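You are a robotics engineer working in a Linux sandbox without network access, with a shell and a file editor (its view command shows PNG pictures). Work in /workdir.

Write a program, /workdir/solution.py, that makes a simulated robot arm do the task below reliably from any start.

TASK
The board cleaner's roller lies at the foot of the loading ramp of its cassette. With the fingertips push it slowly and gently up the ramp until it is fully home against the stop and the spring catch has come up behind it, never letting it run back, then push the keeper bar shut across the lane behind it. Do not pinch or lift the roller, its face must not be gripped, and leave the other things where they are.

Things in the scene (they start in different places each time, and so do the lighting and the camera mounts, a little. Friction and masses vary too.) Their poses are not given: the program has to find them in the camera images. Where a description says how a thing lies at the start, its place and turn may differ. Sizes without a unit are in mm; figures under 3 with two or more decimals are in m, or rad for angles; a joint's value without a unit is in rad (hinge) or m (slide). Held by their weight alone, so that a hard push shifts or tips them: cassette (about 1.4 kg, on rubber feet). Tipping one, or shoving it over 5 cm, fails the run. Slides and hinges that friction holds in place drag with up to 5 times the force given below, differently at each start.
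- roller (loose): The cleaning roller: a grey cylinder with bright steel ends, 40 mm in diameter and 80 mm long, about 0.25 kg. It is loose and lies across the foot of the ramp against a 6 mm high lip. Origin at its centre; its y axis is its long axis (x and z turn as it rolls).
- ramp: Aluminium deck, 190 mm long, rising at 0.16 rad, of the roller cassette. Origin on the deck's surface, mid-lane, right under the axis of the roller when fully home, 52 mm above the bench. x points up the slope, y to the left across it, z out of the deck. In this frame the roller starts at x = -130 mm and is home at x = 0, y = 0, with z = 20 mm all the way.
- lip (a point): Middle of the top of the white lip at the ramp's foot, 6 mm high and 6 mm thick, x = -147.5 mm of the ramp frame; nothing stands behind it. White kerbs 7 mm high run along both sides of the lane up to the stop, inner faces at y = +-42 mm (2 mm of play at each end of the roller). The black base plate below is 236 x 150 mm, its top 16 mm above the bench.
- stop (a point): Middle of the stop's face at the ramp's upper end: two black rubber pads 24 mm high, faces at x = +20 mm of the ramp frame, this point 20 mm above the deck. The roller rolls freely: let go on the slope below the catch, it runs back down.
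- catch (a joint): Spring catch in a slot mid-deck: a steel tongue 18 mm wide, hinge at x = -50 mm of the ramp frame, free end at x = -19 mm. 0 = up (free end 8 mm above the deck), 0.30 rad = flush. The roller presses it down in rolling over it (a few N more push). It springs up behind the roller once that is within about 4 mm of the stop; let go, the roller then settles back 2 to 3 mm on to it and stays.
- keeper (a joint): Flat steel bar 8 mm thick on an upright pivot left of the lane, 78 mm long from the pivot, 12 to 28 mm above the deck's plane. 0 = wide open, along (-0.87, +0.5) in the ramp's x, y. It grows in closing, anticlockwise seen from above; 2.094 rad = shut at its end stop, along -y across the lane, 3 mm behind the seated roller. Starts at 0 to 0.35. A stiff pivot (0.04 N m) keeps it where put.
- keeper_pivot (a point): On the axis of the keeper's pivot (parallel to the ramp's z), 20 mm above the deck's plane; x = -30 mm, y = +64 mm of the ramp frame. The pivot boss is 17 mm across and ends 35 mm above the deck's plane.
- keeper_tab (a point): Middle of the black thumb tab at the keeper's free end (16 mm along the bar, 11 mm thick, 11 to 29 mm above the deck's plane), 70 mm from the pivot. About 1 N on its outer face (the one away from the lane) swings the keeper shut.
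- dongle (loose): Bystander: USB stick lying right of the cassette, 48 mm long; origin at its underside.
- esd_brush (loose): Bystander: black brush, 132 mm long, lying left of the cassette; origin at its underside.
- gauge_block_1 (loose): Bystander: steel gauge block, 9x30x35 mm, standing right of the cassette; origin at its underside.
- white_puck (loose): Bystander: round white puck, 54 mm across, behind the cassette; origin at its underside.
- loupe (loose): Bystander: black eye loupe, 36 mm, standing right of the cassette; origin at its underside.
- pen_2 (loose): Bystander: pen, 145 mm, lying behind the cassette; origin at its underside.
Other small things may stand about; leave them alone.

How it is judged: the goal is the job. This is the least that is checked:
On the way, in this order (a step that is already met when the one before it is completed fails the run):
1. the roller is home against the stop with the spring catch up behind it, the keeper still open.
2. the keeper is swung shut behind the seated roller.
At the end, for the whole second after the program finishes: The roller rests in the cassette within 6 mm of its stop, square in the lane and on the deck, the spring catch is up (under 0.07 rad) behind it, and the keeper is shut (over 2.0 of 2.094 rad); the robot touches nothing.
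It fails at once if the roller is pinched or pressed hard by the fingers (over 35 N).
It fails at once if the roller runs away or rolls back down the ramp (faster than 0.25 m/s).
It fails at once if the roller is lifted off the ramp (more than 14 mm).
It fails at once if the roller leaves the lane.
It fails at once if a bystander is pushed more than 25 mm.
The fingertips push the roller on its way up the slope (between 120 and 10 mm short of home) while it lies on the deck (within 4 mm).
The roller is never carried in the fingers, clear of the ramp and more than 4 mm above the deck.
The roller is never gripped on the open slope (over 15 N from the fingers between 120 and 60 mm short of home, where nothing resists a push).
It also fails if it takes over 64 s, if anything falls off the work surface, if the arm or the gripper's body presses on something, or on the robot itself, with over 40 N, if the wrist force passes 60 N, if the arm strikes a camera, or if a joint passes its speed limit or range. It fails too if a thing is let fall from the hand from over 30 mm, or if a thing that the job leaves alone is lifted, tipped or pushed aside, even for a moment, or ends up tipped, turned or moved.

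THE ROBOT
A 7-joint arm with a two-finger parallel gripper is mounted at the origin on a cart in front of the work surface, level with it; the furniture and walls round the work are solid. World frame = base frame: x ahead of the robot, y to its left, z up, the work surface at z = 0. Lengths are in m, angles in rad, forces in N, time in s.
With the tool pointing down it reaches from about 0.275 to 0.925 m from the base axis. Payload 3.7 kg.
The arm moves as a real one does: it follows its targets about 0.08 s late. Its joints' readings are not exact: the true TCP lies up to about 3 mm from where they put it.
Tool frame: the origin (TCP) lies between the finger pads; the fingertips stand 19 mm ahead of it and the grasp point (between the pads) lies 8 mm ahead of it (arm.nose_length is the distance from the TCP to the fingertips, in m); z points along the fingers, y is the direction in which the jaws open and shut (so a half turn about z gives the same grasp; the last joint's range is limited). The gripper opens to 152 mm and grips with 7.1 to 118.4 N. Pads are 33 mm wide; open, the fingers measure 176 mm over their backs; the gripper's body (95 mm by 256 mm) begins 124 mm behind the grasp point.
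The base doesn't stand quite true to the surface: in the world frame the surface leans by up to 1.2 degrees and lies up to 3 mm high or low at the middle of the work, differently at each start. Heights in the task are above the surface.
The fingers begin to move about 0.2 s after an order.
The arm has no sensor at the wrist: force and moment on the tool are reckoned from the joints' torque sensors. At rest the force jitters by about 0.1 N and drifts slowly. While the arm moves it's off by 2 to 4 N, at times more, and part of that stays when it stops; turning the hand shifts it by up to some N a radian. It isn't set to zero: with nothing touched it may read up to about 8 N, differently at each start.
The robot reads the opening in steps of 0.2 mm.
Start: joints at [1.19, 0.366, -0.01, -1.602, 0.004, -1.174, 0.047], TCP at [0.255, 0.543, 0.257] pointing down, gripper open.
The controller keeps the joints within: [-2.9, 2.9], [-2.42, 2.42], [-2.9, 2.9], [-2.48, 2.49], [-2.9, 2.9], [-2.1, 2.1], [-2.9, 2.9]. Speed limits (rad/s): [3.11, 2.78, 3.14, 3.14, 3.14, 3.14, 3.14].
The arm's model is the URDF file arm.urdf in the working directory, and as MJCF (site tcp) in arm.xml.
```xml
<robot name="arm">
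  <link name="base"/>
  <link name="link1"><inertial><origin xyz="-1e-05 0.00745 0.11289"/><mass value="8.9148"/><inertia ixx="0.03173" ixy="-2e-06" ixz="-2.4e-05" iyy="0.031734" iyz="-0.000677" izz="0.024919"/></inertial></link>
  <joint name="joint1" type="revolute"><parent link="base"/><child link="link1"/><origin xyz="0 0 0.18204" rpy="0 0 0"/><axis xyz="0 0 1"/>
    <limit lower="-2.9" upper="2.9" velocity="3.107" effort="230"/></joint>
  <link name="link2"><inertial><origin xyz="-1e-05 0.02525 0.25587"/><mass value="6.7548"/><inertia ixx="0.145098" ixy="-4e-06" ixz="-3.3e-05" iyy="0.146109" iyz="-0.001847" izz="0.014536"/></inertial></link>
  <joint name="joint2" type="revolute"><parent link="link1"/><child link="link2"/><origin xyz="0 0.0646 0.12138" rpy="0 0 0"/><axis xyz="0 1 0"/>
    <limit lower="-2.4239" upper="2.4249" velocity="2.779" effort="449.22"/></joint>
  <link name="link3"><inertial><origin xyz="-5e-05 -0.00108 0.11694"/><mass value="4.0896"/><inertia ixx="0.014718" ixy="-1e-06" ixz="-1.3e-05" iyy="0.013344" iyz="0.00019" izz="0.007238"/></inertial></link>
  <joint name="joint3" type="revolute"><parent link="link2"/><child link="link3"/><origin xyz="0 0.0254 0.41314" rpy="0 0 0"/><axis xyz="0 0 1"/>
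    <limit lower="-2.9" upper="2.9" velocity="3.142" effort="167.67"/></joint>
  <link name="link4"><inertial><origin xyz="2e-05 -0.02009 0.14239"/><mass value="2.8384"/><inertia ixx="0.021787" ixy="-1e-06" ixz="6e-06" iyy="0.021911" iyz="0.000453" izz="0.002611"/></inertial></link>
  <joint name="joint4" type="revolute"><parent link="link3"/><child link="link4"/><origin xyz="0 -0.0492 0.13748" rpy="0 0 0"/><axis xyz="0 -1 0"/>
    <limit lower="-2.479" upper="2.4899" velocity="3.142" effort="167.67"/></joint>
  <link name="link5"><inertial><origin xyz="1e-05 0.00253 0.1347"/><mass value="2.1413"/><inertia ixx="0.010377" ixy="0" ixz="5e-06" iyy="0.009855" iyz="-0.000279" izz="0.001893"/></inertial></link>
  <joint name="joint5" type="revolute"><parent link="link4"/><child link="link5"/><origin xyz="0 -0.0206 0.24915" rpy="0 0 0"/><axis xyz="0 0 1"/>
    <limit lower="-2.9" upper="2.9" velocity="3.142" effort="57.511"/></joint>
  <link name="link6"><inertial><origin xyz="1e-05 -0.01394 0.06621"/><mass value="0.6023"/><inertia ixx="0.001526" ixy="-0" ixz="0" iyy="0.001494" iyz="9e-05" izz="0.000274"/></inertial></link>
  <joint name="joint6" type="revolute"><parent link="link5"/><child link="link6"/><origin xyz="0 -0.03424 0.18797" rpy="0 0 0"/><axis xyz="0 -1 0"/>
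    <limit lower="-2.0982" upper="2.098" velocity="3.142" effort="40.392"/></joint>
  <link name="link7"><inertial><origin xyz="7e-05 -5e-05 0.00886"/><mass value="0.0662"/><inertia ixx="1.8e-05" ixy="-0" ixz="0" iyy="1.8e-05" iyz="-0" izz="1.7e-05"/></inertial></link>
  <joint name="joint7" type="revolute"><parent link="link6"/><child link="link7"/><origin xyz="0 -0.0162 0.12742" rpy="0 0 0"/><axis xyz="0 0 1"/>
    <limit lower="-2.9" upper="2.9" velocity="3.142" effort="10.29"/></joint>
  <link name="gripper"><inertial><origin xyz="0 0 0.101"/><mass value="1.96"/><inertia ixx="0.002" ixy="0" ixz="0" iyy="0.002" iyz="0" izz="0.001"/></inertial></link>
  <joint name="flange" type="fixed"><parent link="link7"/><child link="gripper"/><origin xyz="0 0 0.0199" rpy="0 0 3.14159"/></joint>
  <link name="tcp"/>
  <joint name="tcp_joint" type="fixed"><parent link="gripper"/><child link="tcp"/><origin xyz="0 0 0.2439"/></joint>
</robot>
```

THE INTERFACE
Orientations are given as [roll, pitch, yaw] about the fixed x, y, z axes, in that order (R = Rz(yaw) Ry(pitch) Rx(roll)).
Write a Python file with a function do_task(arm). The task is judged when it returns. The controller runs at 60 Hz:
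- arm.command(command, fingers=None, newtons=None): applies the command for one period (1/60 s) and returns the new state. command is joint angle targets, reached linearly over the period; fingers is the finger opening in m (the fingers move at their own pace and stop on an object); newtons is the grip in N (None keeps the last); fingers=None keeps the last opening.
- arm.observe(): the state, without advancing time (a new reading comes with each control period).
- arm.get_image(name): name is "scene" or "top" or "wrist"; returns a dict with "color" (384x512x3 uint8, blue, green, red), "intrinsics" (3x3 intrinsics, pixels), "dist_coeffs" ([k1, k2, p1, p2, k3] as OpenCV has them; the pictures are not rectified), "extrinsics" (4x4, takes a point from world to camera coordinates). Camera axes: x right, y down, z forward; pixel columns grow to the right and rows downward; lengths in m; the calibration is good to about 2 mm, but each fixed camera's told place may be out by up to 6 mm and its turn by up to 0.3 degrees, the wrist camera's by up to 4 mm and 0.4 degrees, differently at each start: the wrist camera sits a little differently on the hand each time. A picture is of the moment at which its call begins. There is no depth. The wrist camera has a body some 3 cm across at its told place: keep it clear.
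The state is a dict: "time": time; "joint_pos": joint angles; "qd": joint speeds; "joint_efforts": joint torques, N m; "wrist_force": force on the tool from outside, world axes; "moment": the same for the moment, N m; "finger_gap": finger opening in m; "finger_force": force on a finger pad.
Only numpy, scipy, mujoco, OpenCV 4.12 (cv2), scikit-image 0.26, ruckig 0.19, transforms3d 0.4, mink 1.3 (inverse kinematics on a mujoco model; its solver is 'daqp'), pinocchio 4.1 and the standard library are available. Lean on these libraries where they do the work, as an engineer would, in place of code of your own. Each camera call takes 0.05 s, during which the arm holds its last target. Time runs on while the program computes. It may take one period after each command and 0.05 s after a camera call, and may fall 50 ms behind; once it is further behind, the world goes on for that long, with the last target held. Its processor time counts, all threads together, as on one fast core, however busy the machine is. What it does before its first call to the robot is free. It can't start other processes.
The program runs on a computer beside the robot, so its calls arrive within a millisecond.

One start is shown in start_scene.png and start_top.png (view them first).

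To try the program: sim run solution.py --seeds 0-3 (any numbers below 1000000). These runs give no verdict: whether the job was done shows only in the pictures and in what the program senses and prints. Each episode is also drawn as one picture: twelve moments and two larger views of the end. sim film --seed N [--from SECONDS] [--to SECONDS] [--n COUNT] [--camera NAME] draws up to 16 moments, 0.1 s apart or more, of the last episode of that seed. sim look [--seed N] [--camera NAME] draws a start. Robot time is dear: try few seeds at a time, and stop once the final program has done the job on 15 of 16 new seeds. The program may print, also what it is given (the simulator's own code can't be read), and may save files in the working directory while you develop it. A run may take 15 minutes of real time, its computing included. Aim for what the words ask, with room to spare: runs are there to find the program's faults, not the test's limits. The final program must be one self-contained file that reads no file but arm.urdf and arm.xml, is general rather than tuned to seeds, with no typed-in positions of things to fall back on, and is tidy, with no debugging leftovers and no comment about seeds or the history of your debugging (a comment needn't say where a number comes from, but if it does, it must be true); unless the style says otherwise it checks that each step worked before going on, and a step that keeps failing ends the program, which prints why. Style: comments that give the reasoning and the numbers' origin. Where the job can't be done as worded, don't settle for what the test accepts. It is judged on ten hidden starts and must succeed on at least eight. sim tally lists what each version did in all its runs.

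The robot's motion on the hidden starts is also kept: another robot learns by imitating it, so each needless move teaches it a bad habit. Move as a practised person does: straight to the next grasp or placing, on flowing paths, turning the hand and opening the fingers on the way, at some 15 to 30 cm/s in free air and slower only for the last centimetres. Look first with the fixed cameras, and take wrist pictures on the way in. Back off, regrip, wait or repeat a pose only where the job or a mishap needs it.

View /workdir/start_scene.png

View /workdir/start_top.png

```bash
cd /workdir; ls -la; cat arm.xml; sim --help; nproc
```

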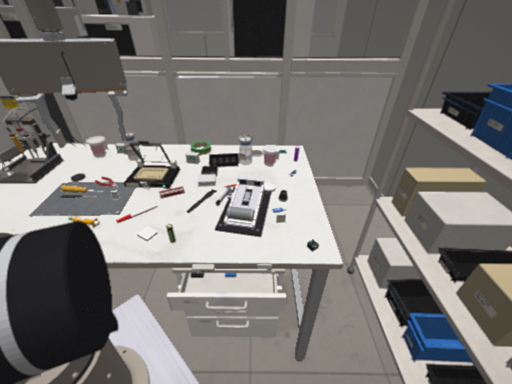

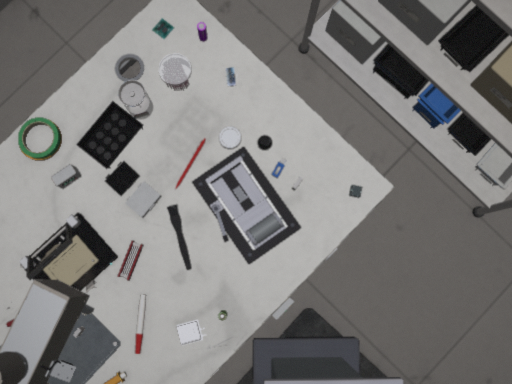

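```text
total 540
drwxr-xr-x  3 agent agent   4096 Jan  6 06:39 .
drwxr-xr-x 23 root  root    4096 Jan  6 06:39 ..
-rw-r--r--  1 agent agent   3485 Jan  1  1970 arm.urdf
-rw-r--r--  1 agent agent   2421 Jan  1  1970 arm.xml
drwxr-xr-x  2 agent agent   4096 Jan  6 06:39 pics
-rw-r--r--  1 agent agent 246261 Jan  1  1970 start_scene.png
-rw-r--r--  1 agent agent 282268 Jan  1  1970 start_top.png
<mujoco model="arm">
  <compiler angle="radian" eulerseq="XYZ"/>
  <worldbody>
    <body name="link1" pos="0 0 0.18204" euler="0 0 0">
      <joint name="joint1" axis="0 0 1" range="-2.9 2.9" armature="7.8"/>
      <inertial pos="-1e-05 0.00745 0.11289" mass="8.9148" fullinertia="0.03173 0.031734 0.024919 -2e-06 -2.4e-05 -0.000677"/>
      <body name="link2" pos="0 0.0646 0.12138" euler="0 0 0">
        <joint name="joint2" axis="0 1 0" range="-2.4239 2.4249" armature="20.4"/>
        <inertial pos="-1e-05 0.02525 0.25587" mass="6.7548" fullinertia="0.145098 0.146109 0.014536 -4e-06 -3.3e-05 -0.001847"/>
        <body name="link3" pos="0 0.0254 0.41314" euler="0 0 0">
          <joint name="joint3" axis="0 0 1" range="-2.9 2.9" armature="4.38"/>
          <inertial pos="-5e-05 -0.00108 0.11694" mass="4.0896" fullinertia="0.014718 0.013344 0.007238 -1e-06 -1.3e-05 0.00019"/>
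          <body name="link4" pos="0 -0.0492 0.13748" euler="0 0 0">
            <joint name="joint4" axis="0 -1 0" range="-2.479 2.4899" armature="2.67"/>
            <inertial pos="2e-05 -0.02009 0.14239" mass="2.8384" fullinertia="0.021787 0.021911 0.002611 -1e-06 6e-06 0.000453"/>
            <body name="link5" pos="0 -0.0206 0.24915" euler="0 0 0">
              <joint name="joint5" axis="0 0 1" range="-2.9 2.9" armature="0.292"/>
              <inertial pos="1e-05 0.00253 0.1347" mass="2.1413" fullinertia="0.010377 0.009855 0.001893 0 5e-06 -0.000279"/>
              <body name="link6" pos="0 -0.03424 0.18797" euler="0 0 0">
                <joint name="joint6" axis="0 -1 0" range="-2.0982 2.098" armature="0.275"/>
                <inertial pos="1e-05 -0.01394 0.06621" mass="0.6023" fullinertia="0.001526 0.001494 0.000274 -0 0 9e-05"/>
                <body name="link7" pos="0 -0.0162 0.12742" euler="0 0 0">
                  <joint name="joint7" axis="0 0 1" range="-2.9 2.9" armature="0.0347"/>
                  <inertial pos="7e-05 -5e-05 0.00886" mass="0.0662" fullinertia="1.8e-05 1.8e-05 1.7e-05 -0 0 -0"/>
                  <body name="gripper" pos="0 0 0.0199" euler="0 0 3.14159">
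                    <inertial pos="0 0 0.101" mass="1.96" diaginertia="0.002 0.002 0.001"/>
                    <site name="tcp" pos="0 0 0.2439"/>
                  </body>
                </body>
              </body>
            </body>
          </body>
        </body>
      </body>
    </body>
  </worldbody>
</mujoco>usage: sim [-h] {run,look,film,tally} ...

positional arguments:
  {run,look,film,tally}

options:
  -h, --help            show this help message and exit
4
```

```bash
cd /workdir; sim run --help; sim look --help; sim film --help; ls pics; for s in 0 1 2 3; do sim look --seed $s --camera top; done; sim look --seed 0 --camera wrist; ls pics
```

```text
usage: sim run [-h] [--seeds SEEDS] [--film] program

positional arguments:
  program

options:
  -h, --help     show this help message and exit
  --seeds SEEDS
  --film
usage: sim look [-h] [--seed SEED] [--camera CAMERA]

options:
  -h, --help       show this help message and exit
  --seed SEED
  --camera CAMERA
usage: sim film [-h] [--seed SEED] [--from START] [--to STOP] [--n N]
                [--camera CAMERA]

options:
  -h, --help       show this help message and exit
  --seed SEED
  --from START
  --to STOP
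  --n N
  --camera CAMERA
picture: /workdir/pics/look_1.png
picture: /workdir/pics/look_2.png
picture: /workdir/pics/look_3.png
picture: /workdir/pics/look_4.png
picture: /workdir/pics/look_5.png
look_1.png
look_2.png
look_3.png
look_4.png
look_5.png
```

```bash
cd /workdir; python -c "
import cv2,numpy as np
I=[cv2.imread(f'pics/look_{i}.png') for i in range(1,6)]
print([i.shape for i in I])
cv2.imwrite('m.png',np.vstack([np.hstack(I[:2]),np.hstack(I[2:4])]))
t=cv2.imread('start_top.png')[130:280,170:320]
cv2.imwrite('z.png',cv2.resize(t,None,fx=6,fy=6,interpolation=cv2.INTER_CUBIC))
"
```

View /workdir/m.png

View /workdir/z.png

View /workdir/pics/look_5.png

```text
[(384, 512, 3), (384, 512, 3), (384, 512, 3), (384, 512, 3), (384, 512, 3)]
```

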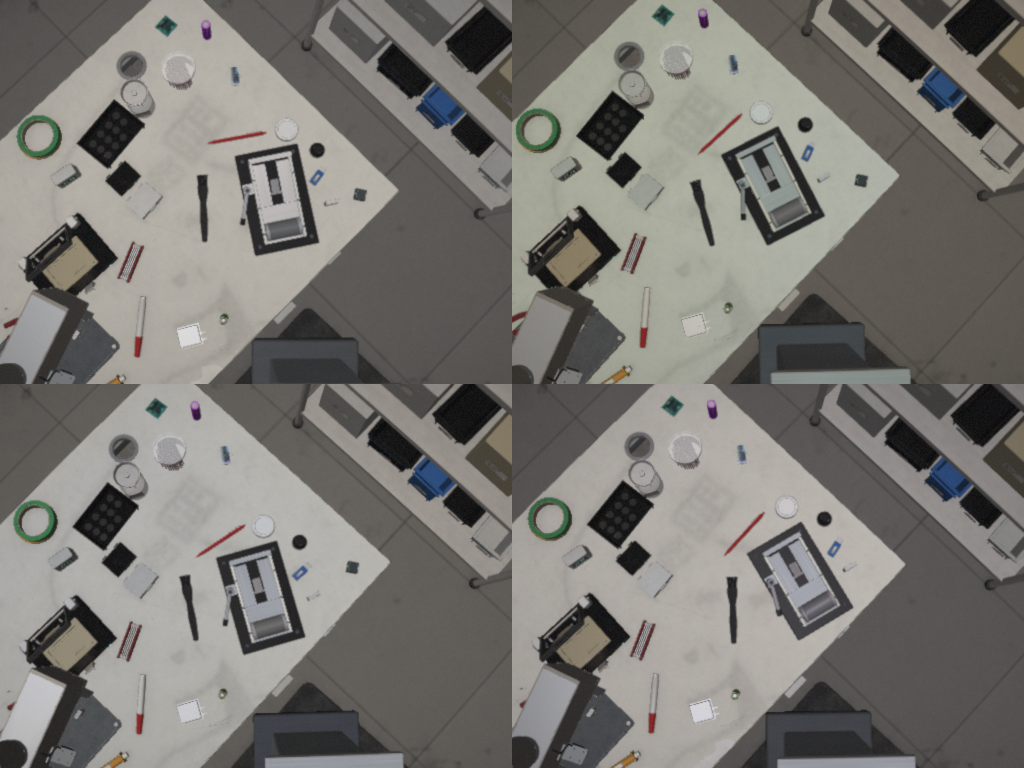

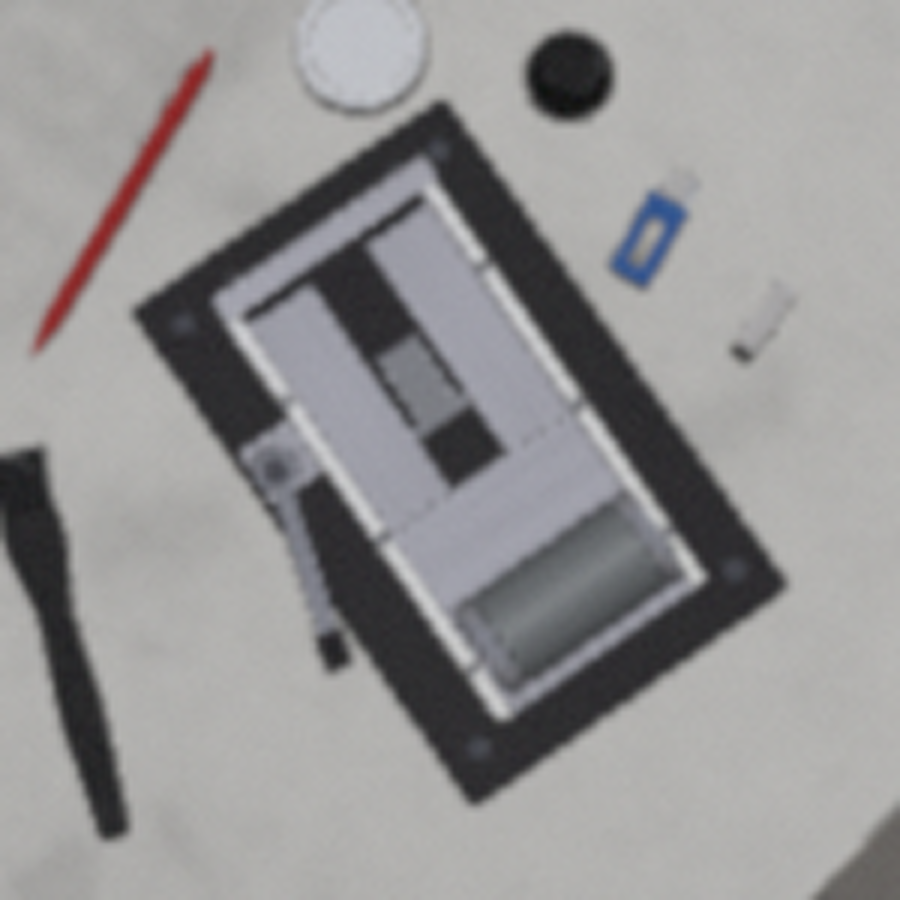

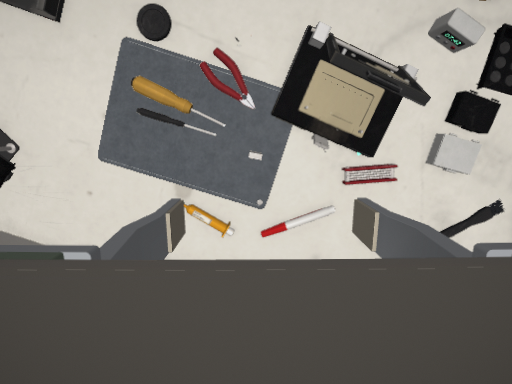

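```bash
cd /workdir; mkdir -p d; cat > probe.py <<'E'
import numpy as np,pickle,time,os
def do_task(arm):
    s=arm.observe(); print(s); print([a for a in dir(arm) if not a.startswith('_')], arm.nose_length)
    D={n:arm.get_image(n) for n in('top','scene','wrist')}
    np.set_printoptions(precision=4,suppress=True)
    for n,d in D.items():
        print(n,d.keys());print(d['intrinsics'],d['dist_coeffs']);print(np.linalg.inv(d['extrinsics']))
    D['s']=s
    pickle.dump(D,open(f'/workdir/d/start_{len(os.listdir("/workdir/d"))}.pk','wb'))
E
sim run probe.py --seeds 0; ls d
```

```text
seed 0: ran (1.45 s)
  peaks (forces smoothed over 0.04 s; joint_speed as a share of its limit): {'wrist_N': 0.02, 'joint_speed': 0.0}
  printed:
    {'time': 0.0, 'joint_pos': array([ 1.18980299,  0.36686145, -0.00999858, -1.60257219,  0.00403322,
           -1.17369175,  0.04680196]), 'qd': array([-7.15254167e-04, -2.54613025e-04, -4.94198456e-04, -3.08506789e-04,
            3.04742799e-04,  1.35781477e-03,  4.43601390e-05]), 'joint_efforts': array([  0.44275821, -53.86289656,  -2.44820431,  21.57943597,
            -0.92748072,  -1.33028487,  -0.15364417]), 'wrist_force': array([ 2.48776587,  3.60069742, -5.95584456]), 'moment': array([ 0.42388449, -0.64182174, -0.2130534 ]), 'finger_force': 0.0, 'finger_gap': 0.15254399999999999}
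    ['MotionError', 'command', 'get_image', 'nose_length', 'observe'] 0.019
    top dict_keys(['color', 'intrinsics', 'dist_coeffs', 'extrinsics'])
    [[597.0626   0.     243.0784]
     [  0.     597.0626 186.051 ]
     [  0.       0.       1.    ]] [-0.0776  0.      0.      0.      0.    ]
    [[ 0.0026 -0.9923  0.1236  0.4333]
     [-1.     -0.0015  0.0094  0.1977]
     [-0.0091 -0.1236 -0.9923  1.3819]
     [ 0.      0.      0.      1.    ]]
    scene dict_keys(['color', 'intrinsics', 'dist_coeffs', 'extrinsics'])
    [[254.7926   0.     253.2555]
     [  0.     254.7926 192.4225]
     [  0.       0.       1.    ]] [0.0201 0.     0.     0.     0.    ]
    [[ 0.6926 -0.4343  0.5759  0.0896]
     [-0.7204 -0.3768  0.5823 -0.3059]
     [-0.0359 -0.8182 -0.5738  0.554 ]
     [ 0.      0.      0.      1.    ]]
    wrist dict_keys(['color', 'intrinsics', 'dist_coeffs', 'extrinsics'])
    [[278.324    0.     253.1239]
     [  0.     278.324  188.8029]
     [  0.       0.       1.    ]] [-0.0275  0.      0.      0.      0.    ]
    [[ 0.9056 -0.4154 -0.0854  0.2736]
     [-0.4241 -0.8876 -0.18    0.6132]
     [-0.001   0.1992 -0.98    0.4799]
     [ 0.      0.      0.      1.    ]]
1 run
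start_0.pk
```

```bash
cd /workdir; cat > lib.py <<'E'
import numpy as np,mujoco,cv2,pickle
from scipy.spatial.transform import Rotation as Ro
np.set_printoptions(precision=4,suppress=True,linewidth=160)
m=mujoco.MjModel.from_xml_path('/workdir/arm.xml');d=mujoco.MjData(m)
def fk(q):
    d.qpos[:]=q;mujoco.mj_kinematics(m,d);T=np.eye(4);T[:3,:3]=d.site_xmat[0].reshape(3,3);T[:3,3]=d.site_xpos[0];return T
def ik(T,q):
    q=q.copy()
    for i in range(30):
        C=fk(q);mujoco.mj_comPos(m,d);J=np.zeros((6,7));mujoco.mj_jacSite(m,d,J[:3],J[3:],0)
        e=np.r_[T[:3,3]-C[:3,3],Ro.from_matrix(T[:3,:3]@C[:3,:3].T).as_rotvec()]
        if abs(e).max()<1e-6:break
        q+=J.T@np.linalg.solve(J@J.T+1e-5*np.eye(6),e)
    return q
def proj(im,P):
    E=im['extrinsics'];p=P@E[:3,:3].T+E[:3,3];x=p[:,:2]/p[:,2:];r=(x**2).sum(1,keepdims=True)
    x=x*(1+im['dist_coeffs'][0]*r);K=im['intrinsics'];return x*K[0,0]+K[:2,2]
def back(im,uv,z):
    x=cv2.undistortPoints(np.array(uv,float).reshape(-1,1,2),im['intrinsics'],np.array(im['dist_coeffs'])).reshape(-1,2)
    C=np.linalg.inv(im['extrinsics']);r=np.c_[x,np.ones(len(x))]@C[:3,:3].T
    return C[:3,3]+r*((z-C[2,3])/r[:,2:])
E
python -c "
from lib import *
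D=pickle.load(open('d/start_0.pk','rb'))
T=fk(D['s']['joint_pos']);print(T);print(np.linalg.inv(T)@np.linalg.inv(D['wrist']['extrinsics']))
P=back(D['top'],[[235,149],[297,144],[319,242],[255,254]],.016);print(P,P.mean(0),np.linalg.norm(P-np.roll(P,1,0),axis=1));v=P[0]+P[1]-P[2]-P[3];print(np.arctan2(v[1],v[0]))
cv2.imwrite('z.png',cv2.resize(D['wrist']['color'][170:280,90:450],None,fx=4,fy=4,interpolation=cv2.INTER_CUBIC))
"; ls pics
```

View /workdir/z.png

```text
[[ 0.4248  0.9053 -0.0007  0.2546]
 [ 0.9053 -0.4248 -0.0013  0.5428]
 [-0.0015 -0.0001 -1.      0.2568]
 [ 0.      0.      0.      1.    ]]
[[ 0.0008 -0.9803 -0.1977  0.0715]
 [ 1.      0.001  -0.0008 -0.0128]
 [ 0.001  -0.1977  0.9803 -0.2232]
 [ 0.      0.      0.      1.    ]]
[[0.6902 0.2296 0.016 ]
 [0.7022 0.0854 0.016 ]
 [0.4751 0.0371 0.016 ]
 [0.4477 0.1831 0.016 ]] [0.5788 0.1338 0.016 ] [0.2469 0.1447 0.2322 0.1485]
0.19931143920949715
look_1.png
look_2.png
look_3.png
look_4.png
look_5.png
```

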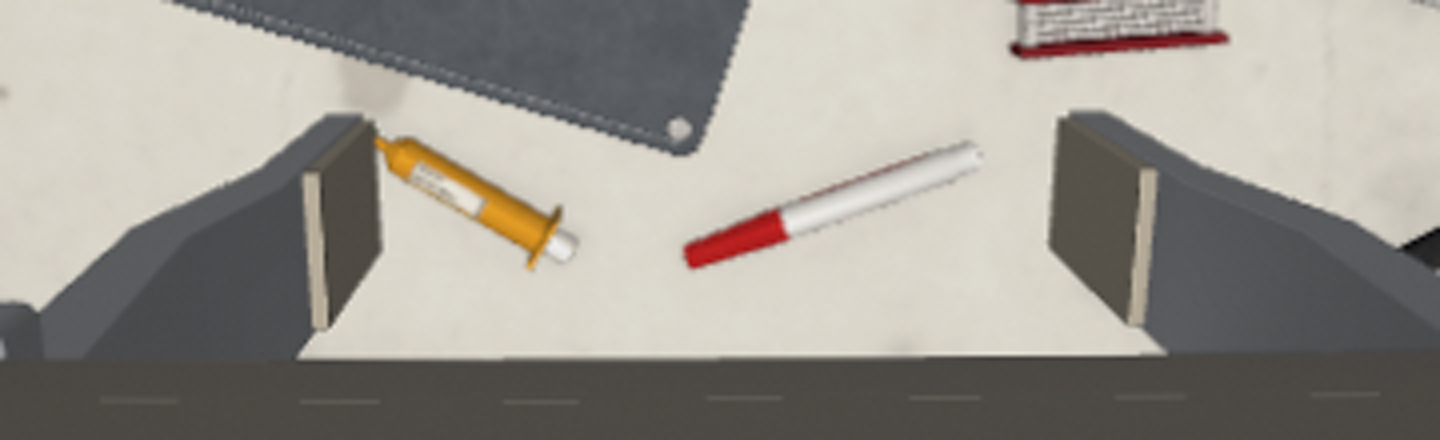

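```bash
cd /workdir; cat > probe2.py <<'E'
exec(open('/workdir/lib.py').read())
def pose(p,yaw,tilt=0):
    T=np.eye(4);T[:3,:3]=Ro.from_euler('z',yaw).as_matrix()@Ro.from_euler('y',-tilt).as_matrix()@np.diag([1,-1,-1.]);T[:3,3]=p;return T
def do_task(arm):
    q=arm.observe()['joint_pos'].copy();out=[];log=[]
    def snap(n):
        s=arm.observe();out.append(dict(s=s,**{k:arm.get_image(k) for k in n}))
    def go(T,t,f=None,mid=False):
        nonlocal q
        q1=ik(T,q);n=int(t*60)
        for i in range(1,n+15):
            u=min(i/n,1);u=u**3*(10-15*u+6*u*u);log.append(arm.command(q+(q1-q)*u,f))
            if mid and i==n//2:snap(['wrist'])
        q=q1;print(q);snap(['wrist','scene','top'])
    y=.2;c=np.array([.578,.134,0]);ex=np.array([np.cos(y),np.sin(y),0]);ey=np.array([-ex[1],ex[0],0]);ez=np.array([0,0,1.])
    snap(['wrist','scene','top'])
    go(pose(c-.08*ex+.16*ez,y),2.2,mid=True)
    go(pose(c-.07*ex+.11*ez,y),.8)
    go(pose(c-.13*ex+.11*ez,y,.35),1,.04)
    go(pose(c-.0*ex+.12*ey+.12*ez,y-1.57,.5),2,.04)
    go(pose(c+.0*ex-.12*ey+.12*ez,y+1.57,.5),3,0.0)
    go(pose([.38,0.,.3],y+.6+1.57),2,0.04)
    go(pose([.38,0.,.3],y+.6),1.5,0.04)
    pickle.dump((out,log),open('/workdir/d/p2.pk','wb'))
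E
python -c "
exec(open('probe2.py').read())
q=np.array([1.19, 0.366, -0.01, -1.602, 0.004, -1.174, 0.047])
y=.2;c=np.array([.578,.134,0]);ex=np.array([np.cos(y),np.sin(y),0]);ey=np.array([-ex[1],ex[0],0]);ez=np.array([0,0,1.])
for T in [pose(c-.08*ex+.16*ez,y),pose(c-.07*ex+.11*ez,y),pose(c-.13*ex+.11*ez,y,.35),pose(c-.0*ex+.12*ey+.12*ez,y-1.57,.5),pose(c+.0*ex-.12*ey+.12*ez,y+1.57,.5),pose([.38,0.,.3],y+.6+1.57),pose([.38,0.,.3],y+.6)]:
    q1=ik(T,q);print(q1,min(fk(q+(q1-q)*u)[2,3] for u in np.linspace(0,1,20)));q=q1
"
```

```text
[ 0.71    0.479  -0.5702 -1.8146  0.3135 -0.9388 -0.1965] 0.15999999831537132
[ 0.6678  0.5509 -0.5288 -1.8409  0.3605 -0.8461 -0.239 ] 0.11000000002464391
[ 0.8161  0.315  -0.5585 -2.2697  0.4774 -0.2805 -0.3296] 0.10685939348787302
[ 13.6385  -4.4908 -24.4648  14.1846 -30.0729   8.4195  10.1414] -0.5629201282157911
[ 30.274   -5.2128  -1.7801  14.4509 -41.4569  -7.3695  17.486 ] -0.5148636594542024
[ 29.7846  -5.7119  -0.969   14.7618 -41.3182  -7.6079  17.2291] 0.1199999999619743
[ 29.3478  -6.0003  -0.7675  14.7119 -41.0494  -7.4928  18.4505] 0.30000000177853514
```

```bash
cd /workdir; python - <<'E'
s=open('lib.py').read()
s=s.replace("for i in range(30)","for i in range(200)").replace("        if abs(e).max()<1e-6:break\n        q+=J.T@np.linalg.solve(J@J.T+1e-5*np.eye(6),e)","        P=J.T@np.linalg.inv(J@J.T+1e-4*np.eye(6));g=np.array([0,0,-q[2],0,-.3*q[4],0,0])*.3*(i<150);dq=P@e+(np.eye(7)-P@J)@g;q+=dq/max(1,abs(dq).max()/.1)")
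open('lib.py','w').write(s)
s=open('probe2.py').read()
s=s.replace("y-1.57,.5","y-1.2,.3").replace("y+1.57,.5","y+1.2,.3").replace("[.38,0.,.3],y+.6+1.57","[.42,0.,.3],y+.6+1.57").replace("[.38,0.,.3],y+.6)","[.42,0.,.3],y+.6)")
open('probe2.py','w').write(s)
exec(s)
q=np.array([1.19, 0.366, -0.01, -1.602, 0.004, -1.174, 0.047])
y=.2;c=np.array([.578,.134,0]);ex=np.array([np.cos(y),np.sin(y),0]);ey=np.array([-ex[1],ex[0],0]);ez=np.array([0,0,1.])
for T in [pose(c-.08*ex+.16*ez,y),pose(c-.07*ex+.11*ez,y),pose(c-.13*ex+.11*ez,y,.35),pose(c-.0*ex+.12*ey+.12*ez,y-1.2,.3),pose(c+.0*ex-.12*ey+.12*ez,y+1.2,.3),pose([.42,0.,.3],y+.6+1.57),pose([.42,0.,.3],y+.6)]:
    q1=ik(T,q);print(q1,min(fk(q+(q1-q)*u)[2,3] for u in np.linspace(0,1,20)));q=q1
E
```

```text
[ 0.2911  0.3191 -0.     -1.9322  0.     -0.8903  0.0911] 0.16000000000000003
[ 0.2893  0.3989  0.     -1.9588 -0.     -0.7838  0.0893] 0.1100000000000001
[ 0.3911  0.1803 -0.0575 -2.4158 -0.1818 -0.2021  0.3082] 0.10605192084647114
[ 0.7111  0.5323 -0.0691 -1.7988 -0.3492 -0.8671  1.8858] 0.10783043467617304
[-0.1627  0.4907  0.0589 -1.7724  0.352  -0.8919 -1.7352] 0.10253689349450376
[ 0.0721  0.0239  0.     -1.9281 -0.     -1.1895 -2.2979] 0.12000000000000002
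[ 0.0721  0.0239 -0.     -1.9281  0.     -1.1895 -0.7279] 0.2999999999999997
```

```bash
cd /workdir; sed -i 's/y,.35)/y,.25)/' probe2.py; sim run probe2.py --seeds 0; ls pics; python -c "
from lib import *
o,l=pickle.load(open('d/p2.pk','rb'))
W=[x['wrist']['color'] for x in o[1:7]]
cv2.imwrite('m.png',np.vstack([np.hstack(W[:3]),np.hstack(W[3:6])]))
"
```

View /workdir/m.png

```text
seed 0: ran (16.68 s)
  peaks (forces smoothed over 0.04 s; joint_speed as a share of its limit): {'wrist_N': 7.1, 'joint_speed': 0.72}
  printed:
    [ 0.2911  0.3191 -0.     -1.9322  0.     -0.8903  0.0911]
    [ 0.2893  0.3989  0.     -1.9588 -0.     -0.7838  0.0893]
    [ 0.3398  0.202  -0.0144 -2.3221 -0.078  -0.3704  0.1953]
    [ 0.7111  0.5323 -0.0691 -1.7988 -0.3492 -0.8671  1.8858]
    [-0.1627  0.4907  0.0589 -1.7724  0.352  -0.8919 -1.7352]
    [ 0.0721  0.0239  0.     -1.9281 -0.     -1.1895 -2.2979]
    [ 0.0721  0.0239 -0.     -1.9281  0.     -1.1895 -0.7279]
seed 0 drawn, picture: /workdir/pics/film_2_0.png
1 run
film_2_0.png
look_1.png
look_2.png
look_3.png
look_4.png
look_5.png
```

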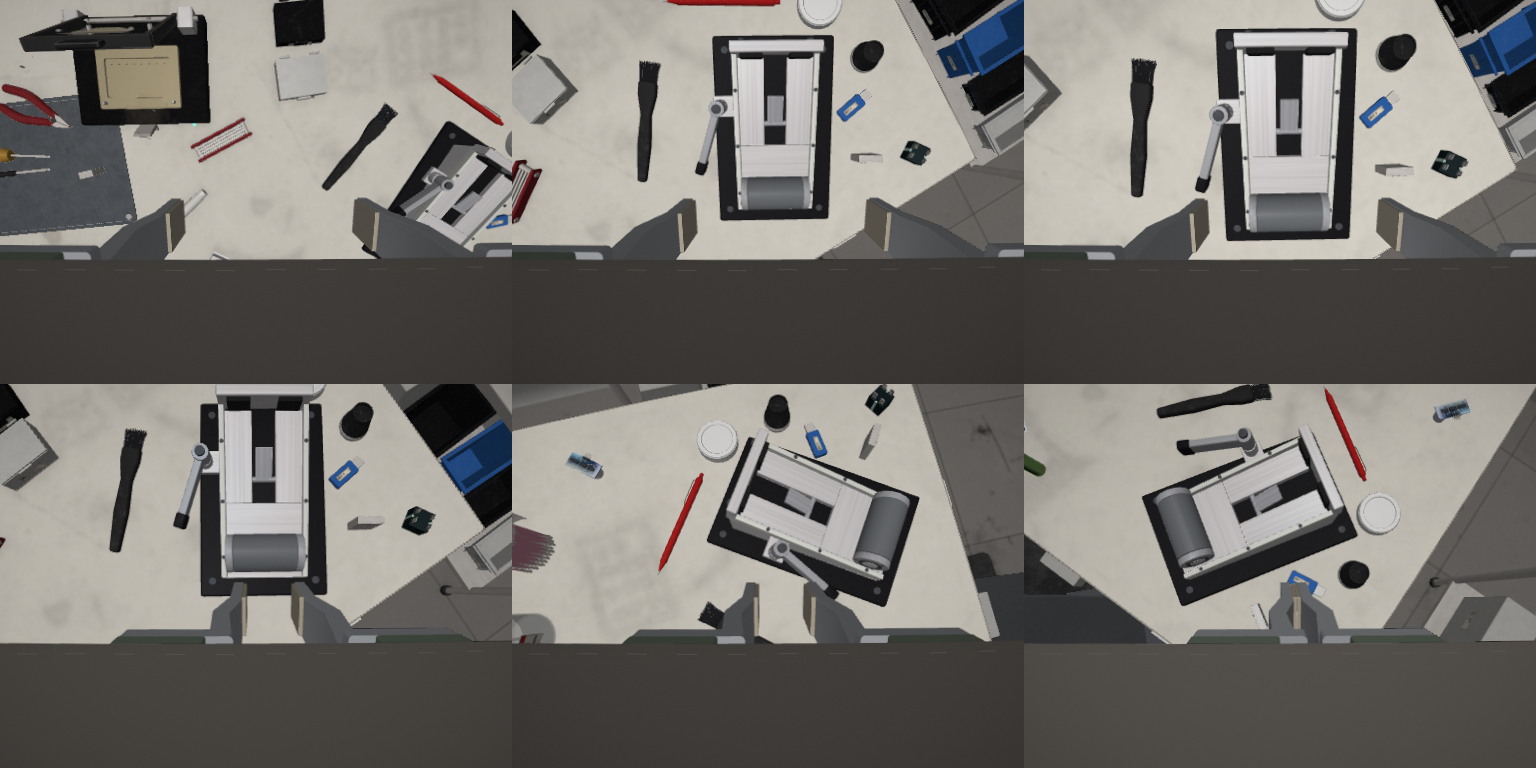

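```bash
cd /workdir; python -c "
from lib import *
o,l=pickle.load(open('d/p2.pk','rb'))
W=[x['wrist']['color'] for x in o]
f=lambda a,k:cv2.resize(a,None,fx=k,fy=k,interpolation=cv2.INTER_CUBIC)
cv2.imwrite('m.png',np.hstack([f(W[3][15:265,160:350],4),f(W[4][0:250,160:350],4)]))
cv2.imwrite('z.png',np.vstack([f(W[5][30:265,180:420],4)[:,:960],f(W[6][30:265,110:350],4)]))
S=[x['scene']['color'] for x in o]
cv2.imwrite('s.png',np.hstack([f(S[7][60:300,60:300],3),f(S[8][60:300,60:300],3)]))
"
```

View /workdir/m.png

View /workdir/z.png

View /workdir/s.png

View /workdir/pics/film_2_0.png

```text
Traceback (most recent call last):
  File "<string>", line 8, in <module>
    S=[x['scene']['color'] for x in o]
       ~^^^^^^^^^
KeyError: 'scene'
```

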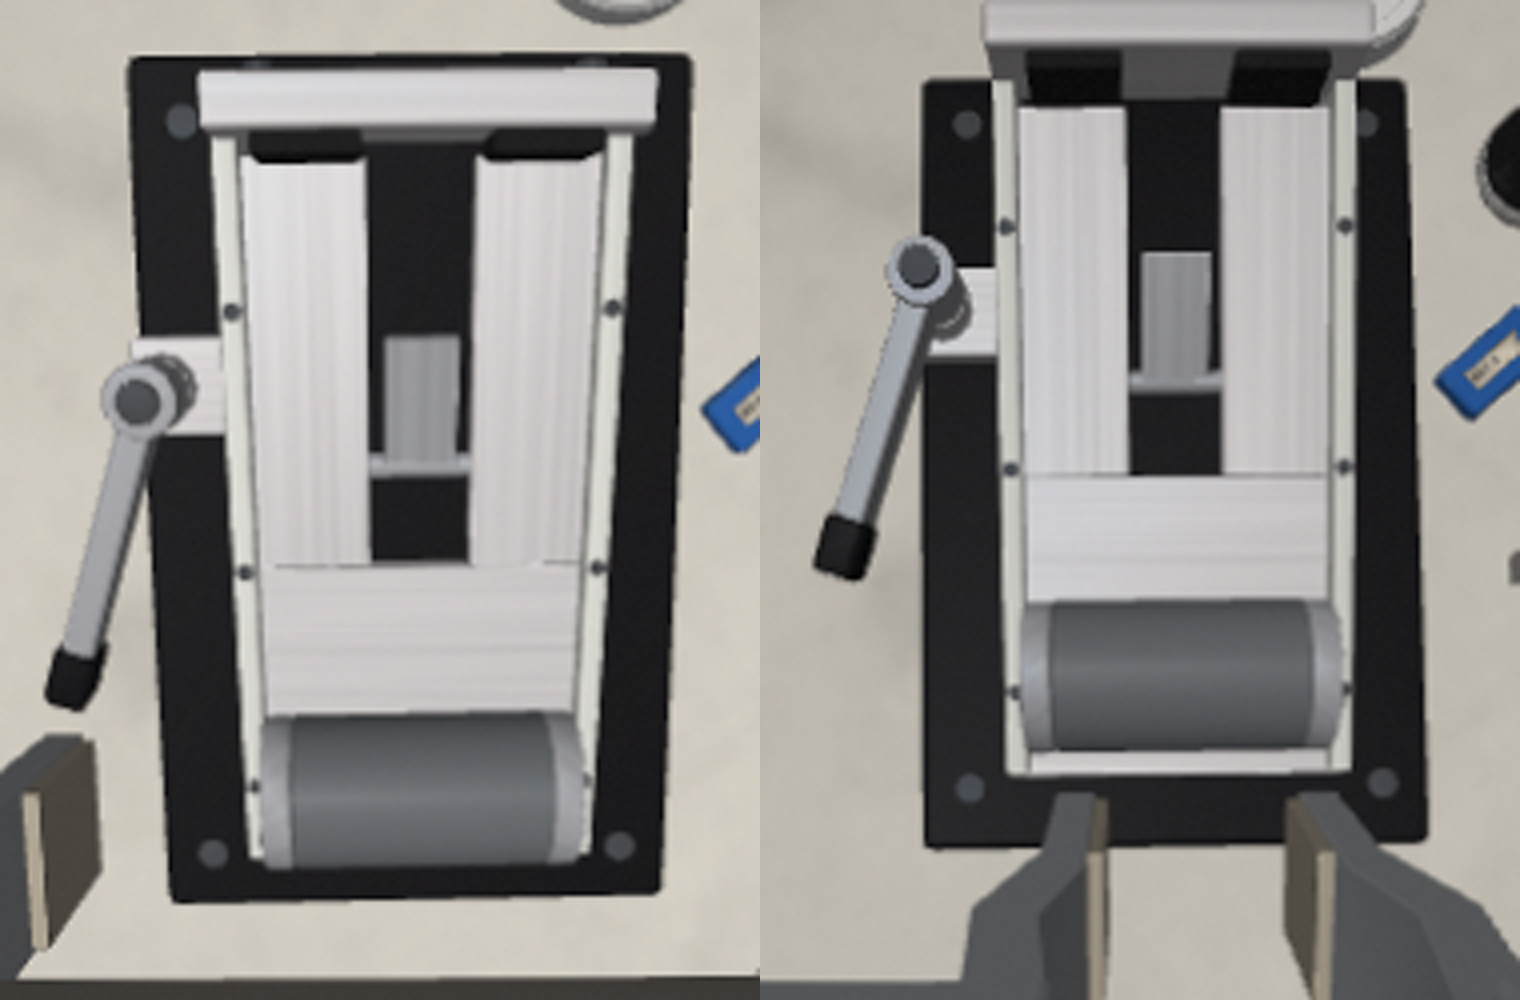

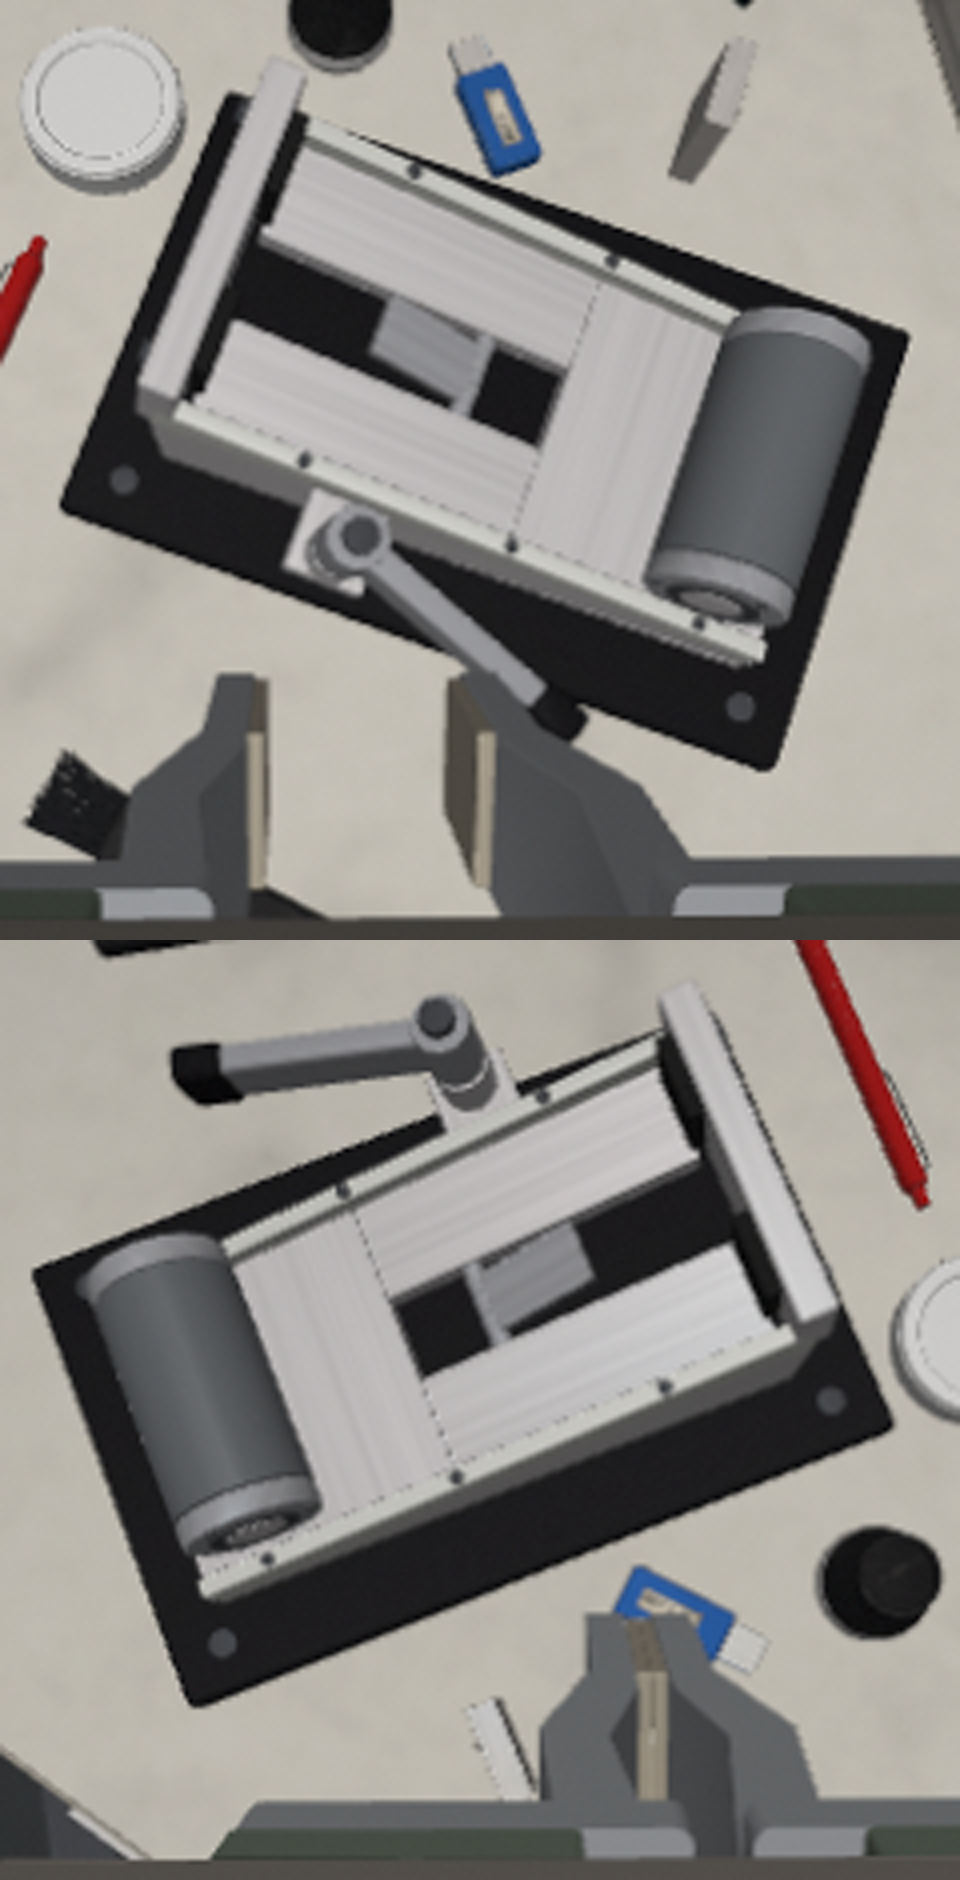

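```text
The path /workdir/s.png does not exist. Please provide a valid path.
```

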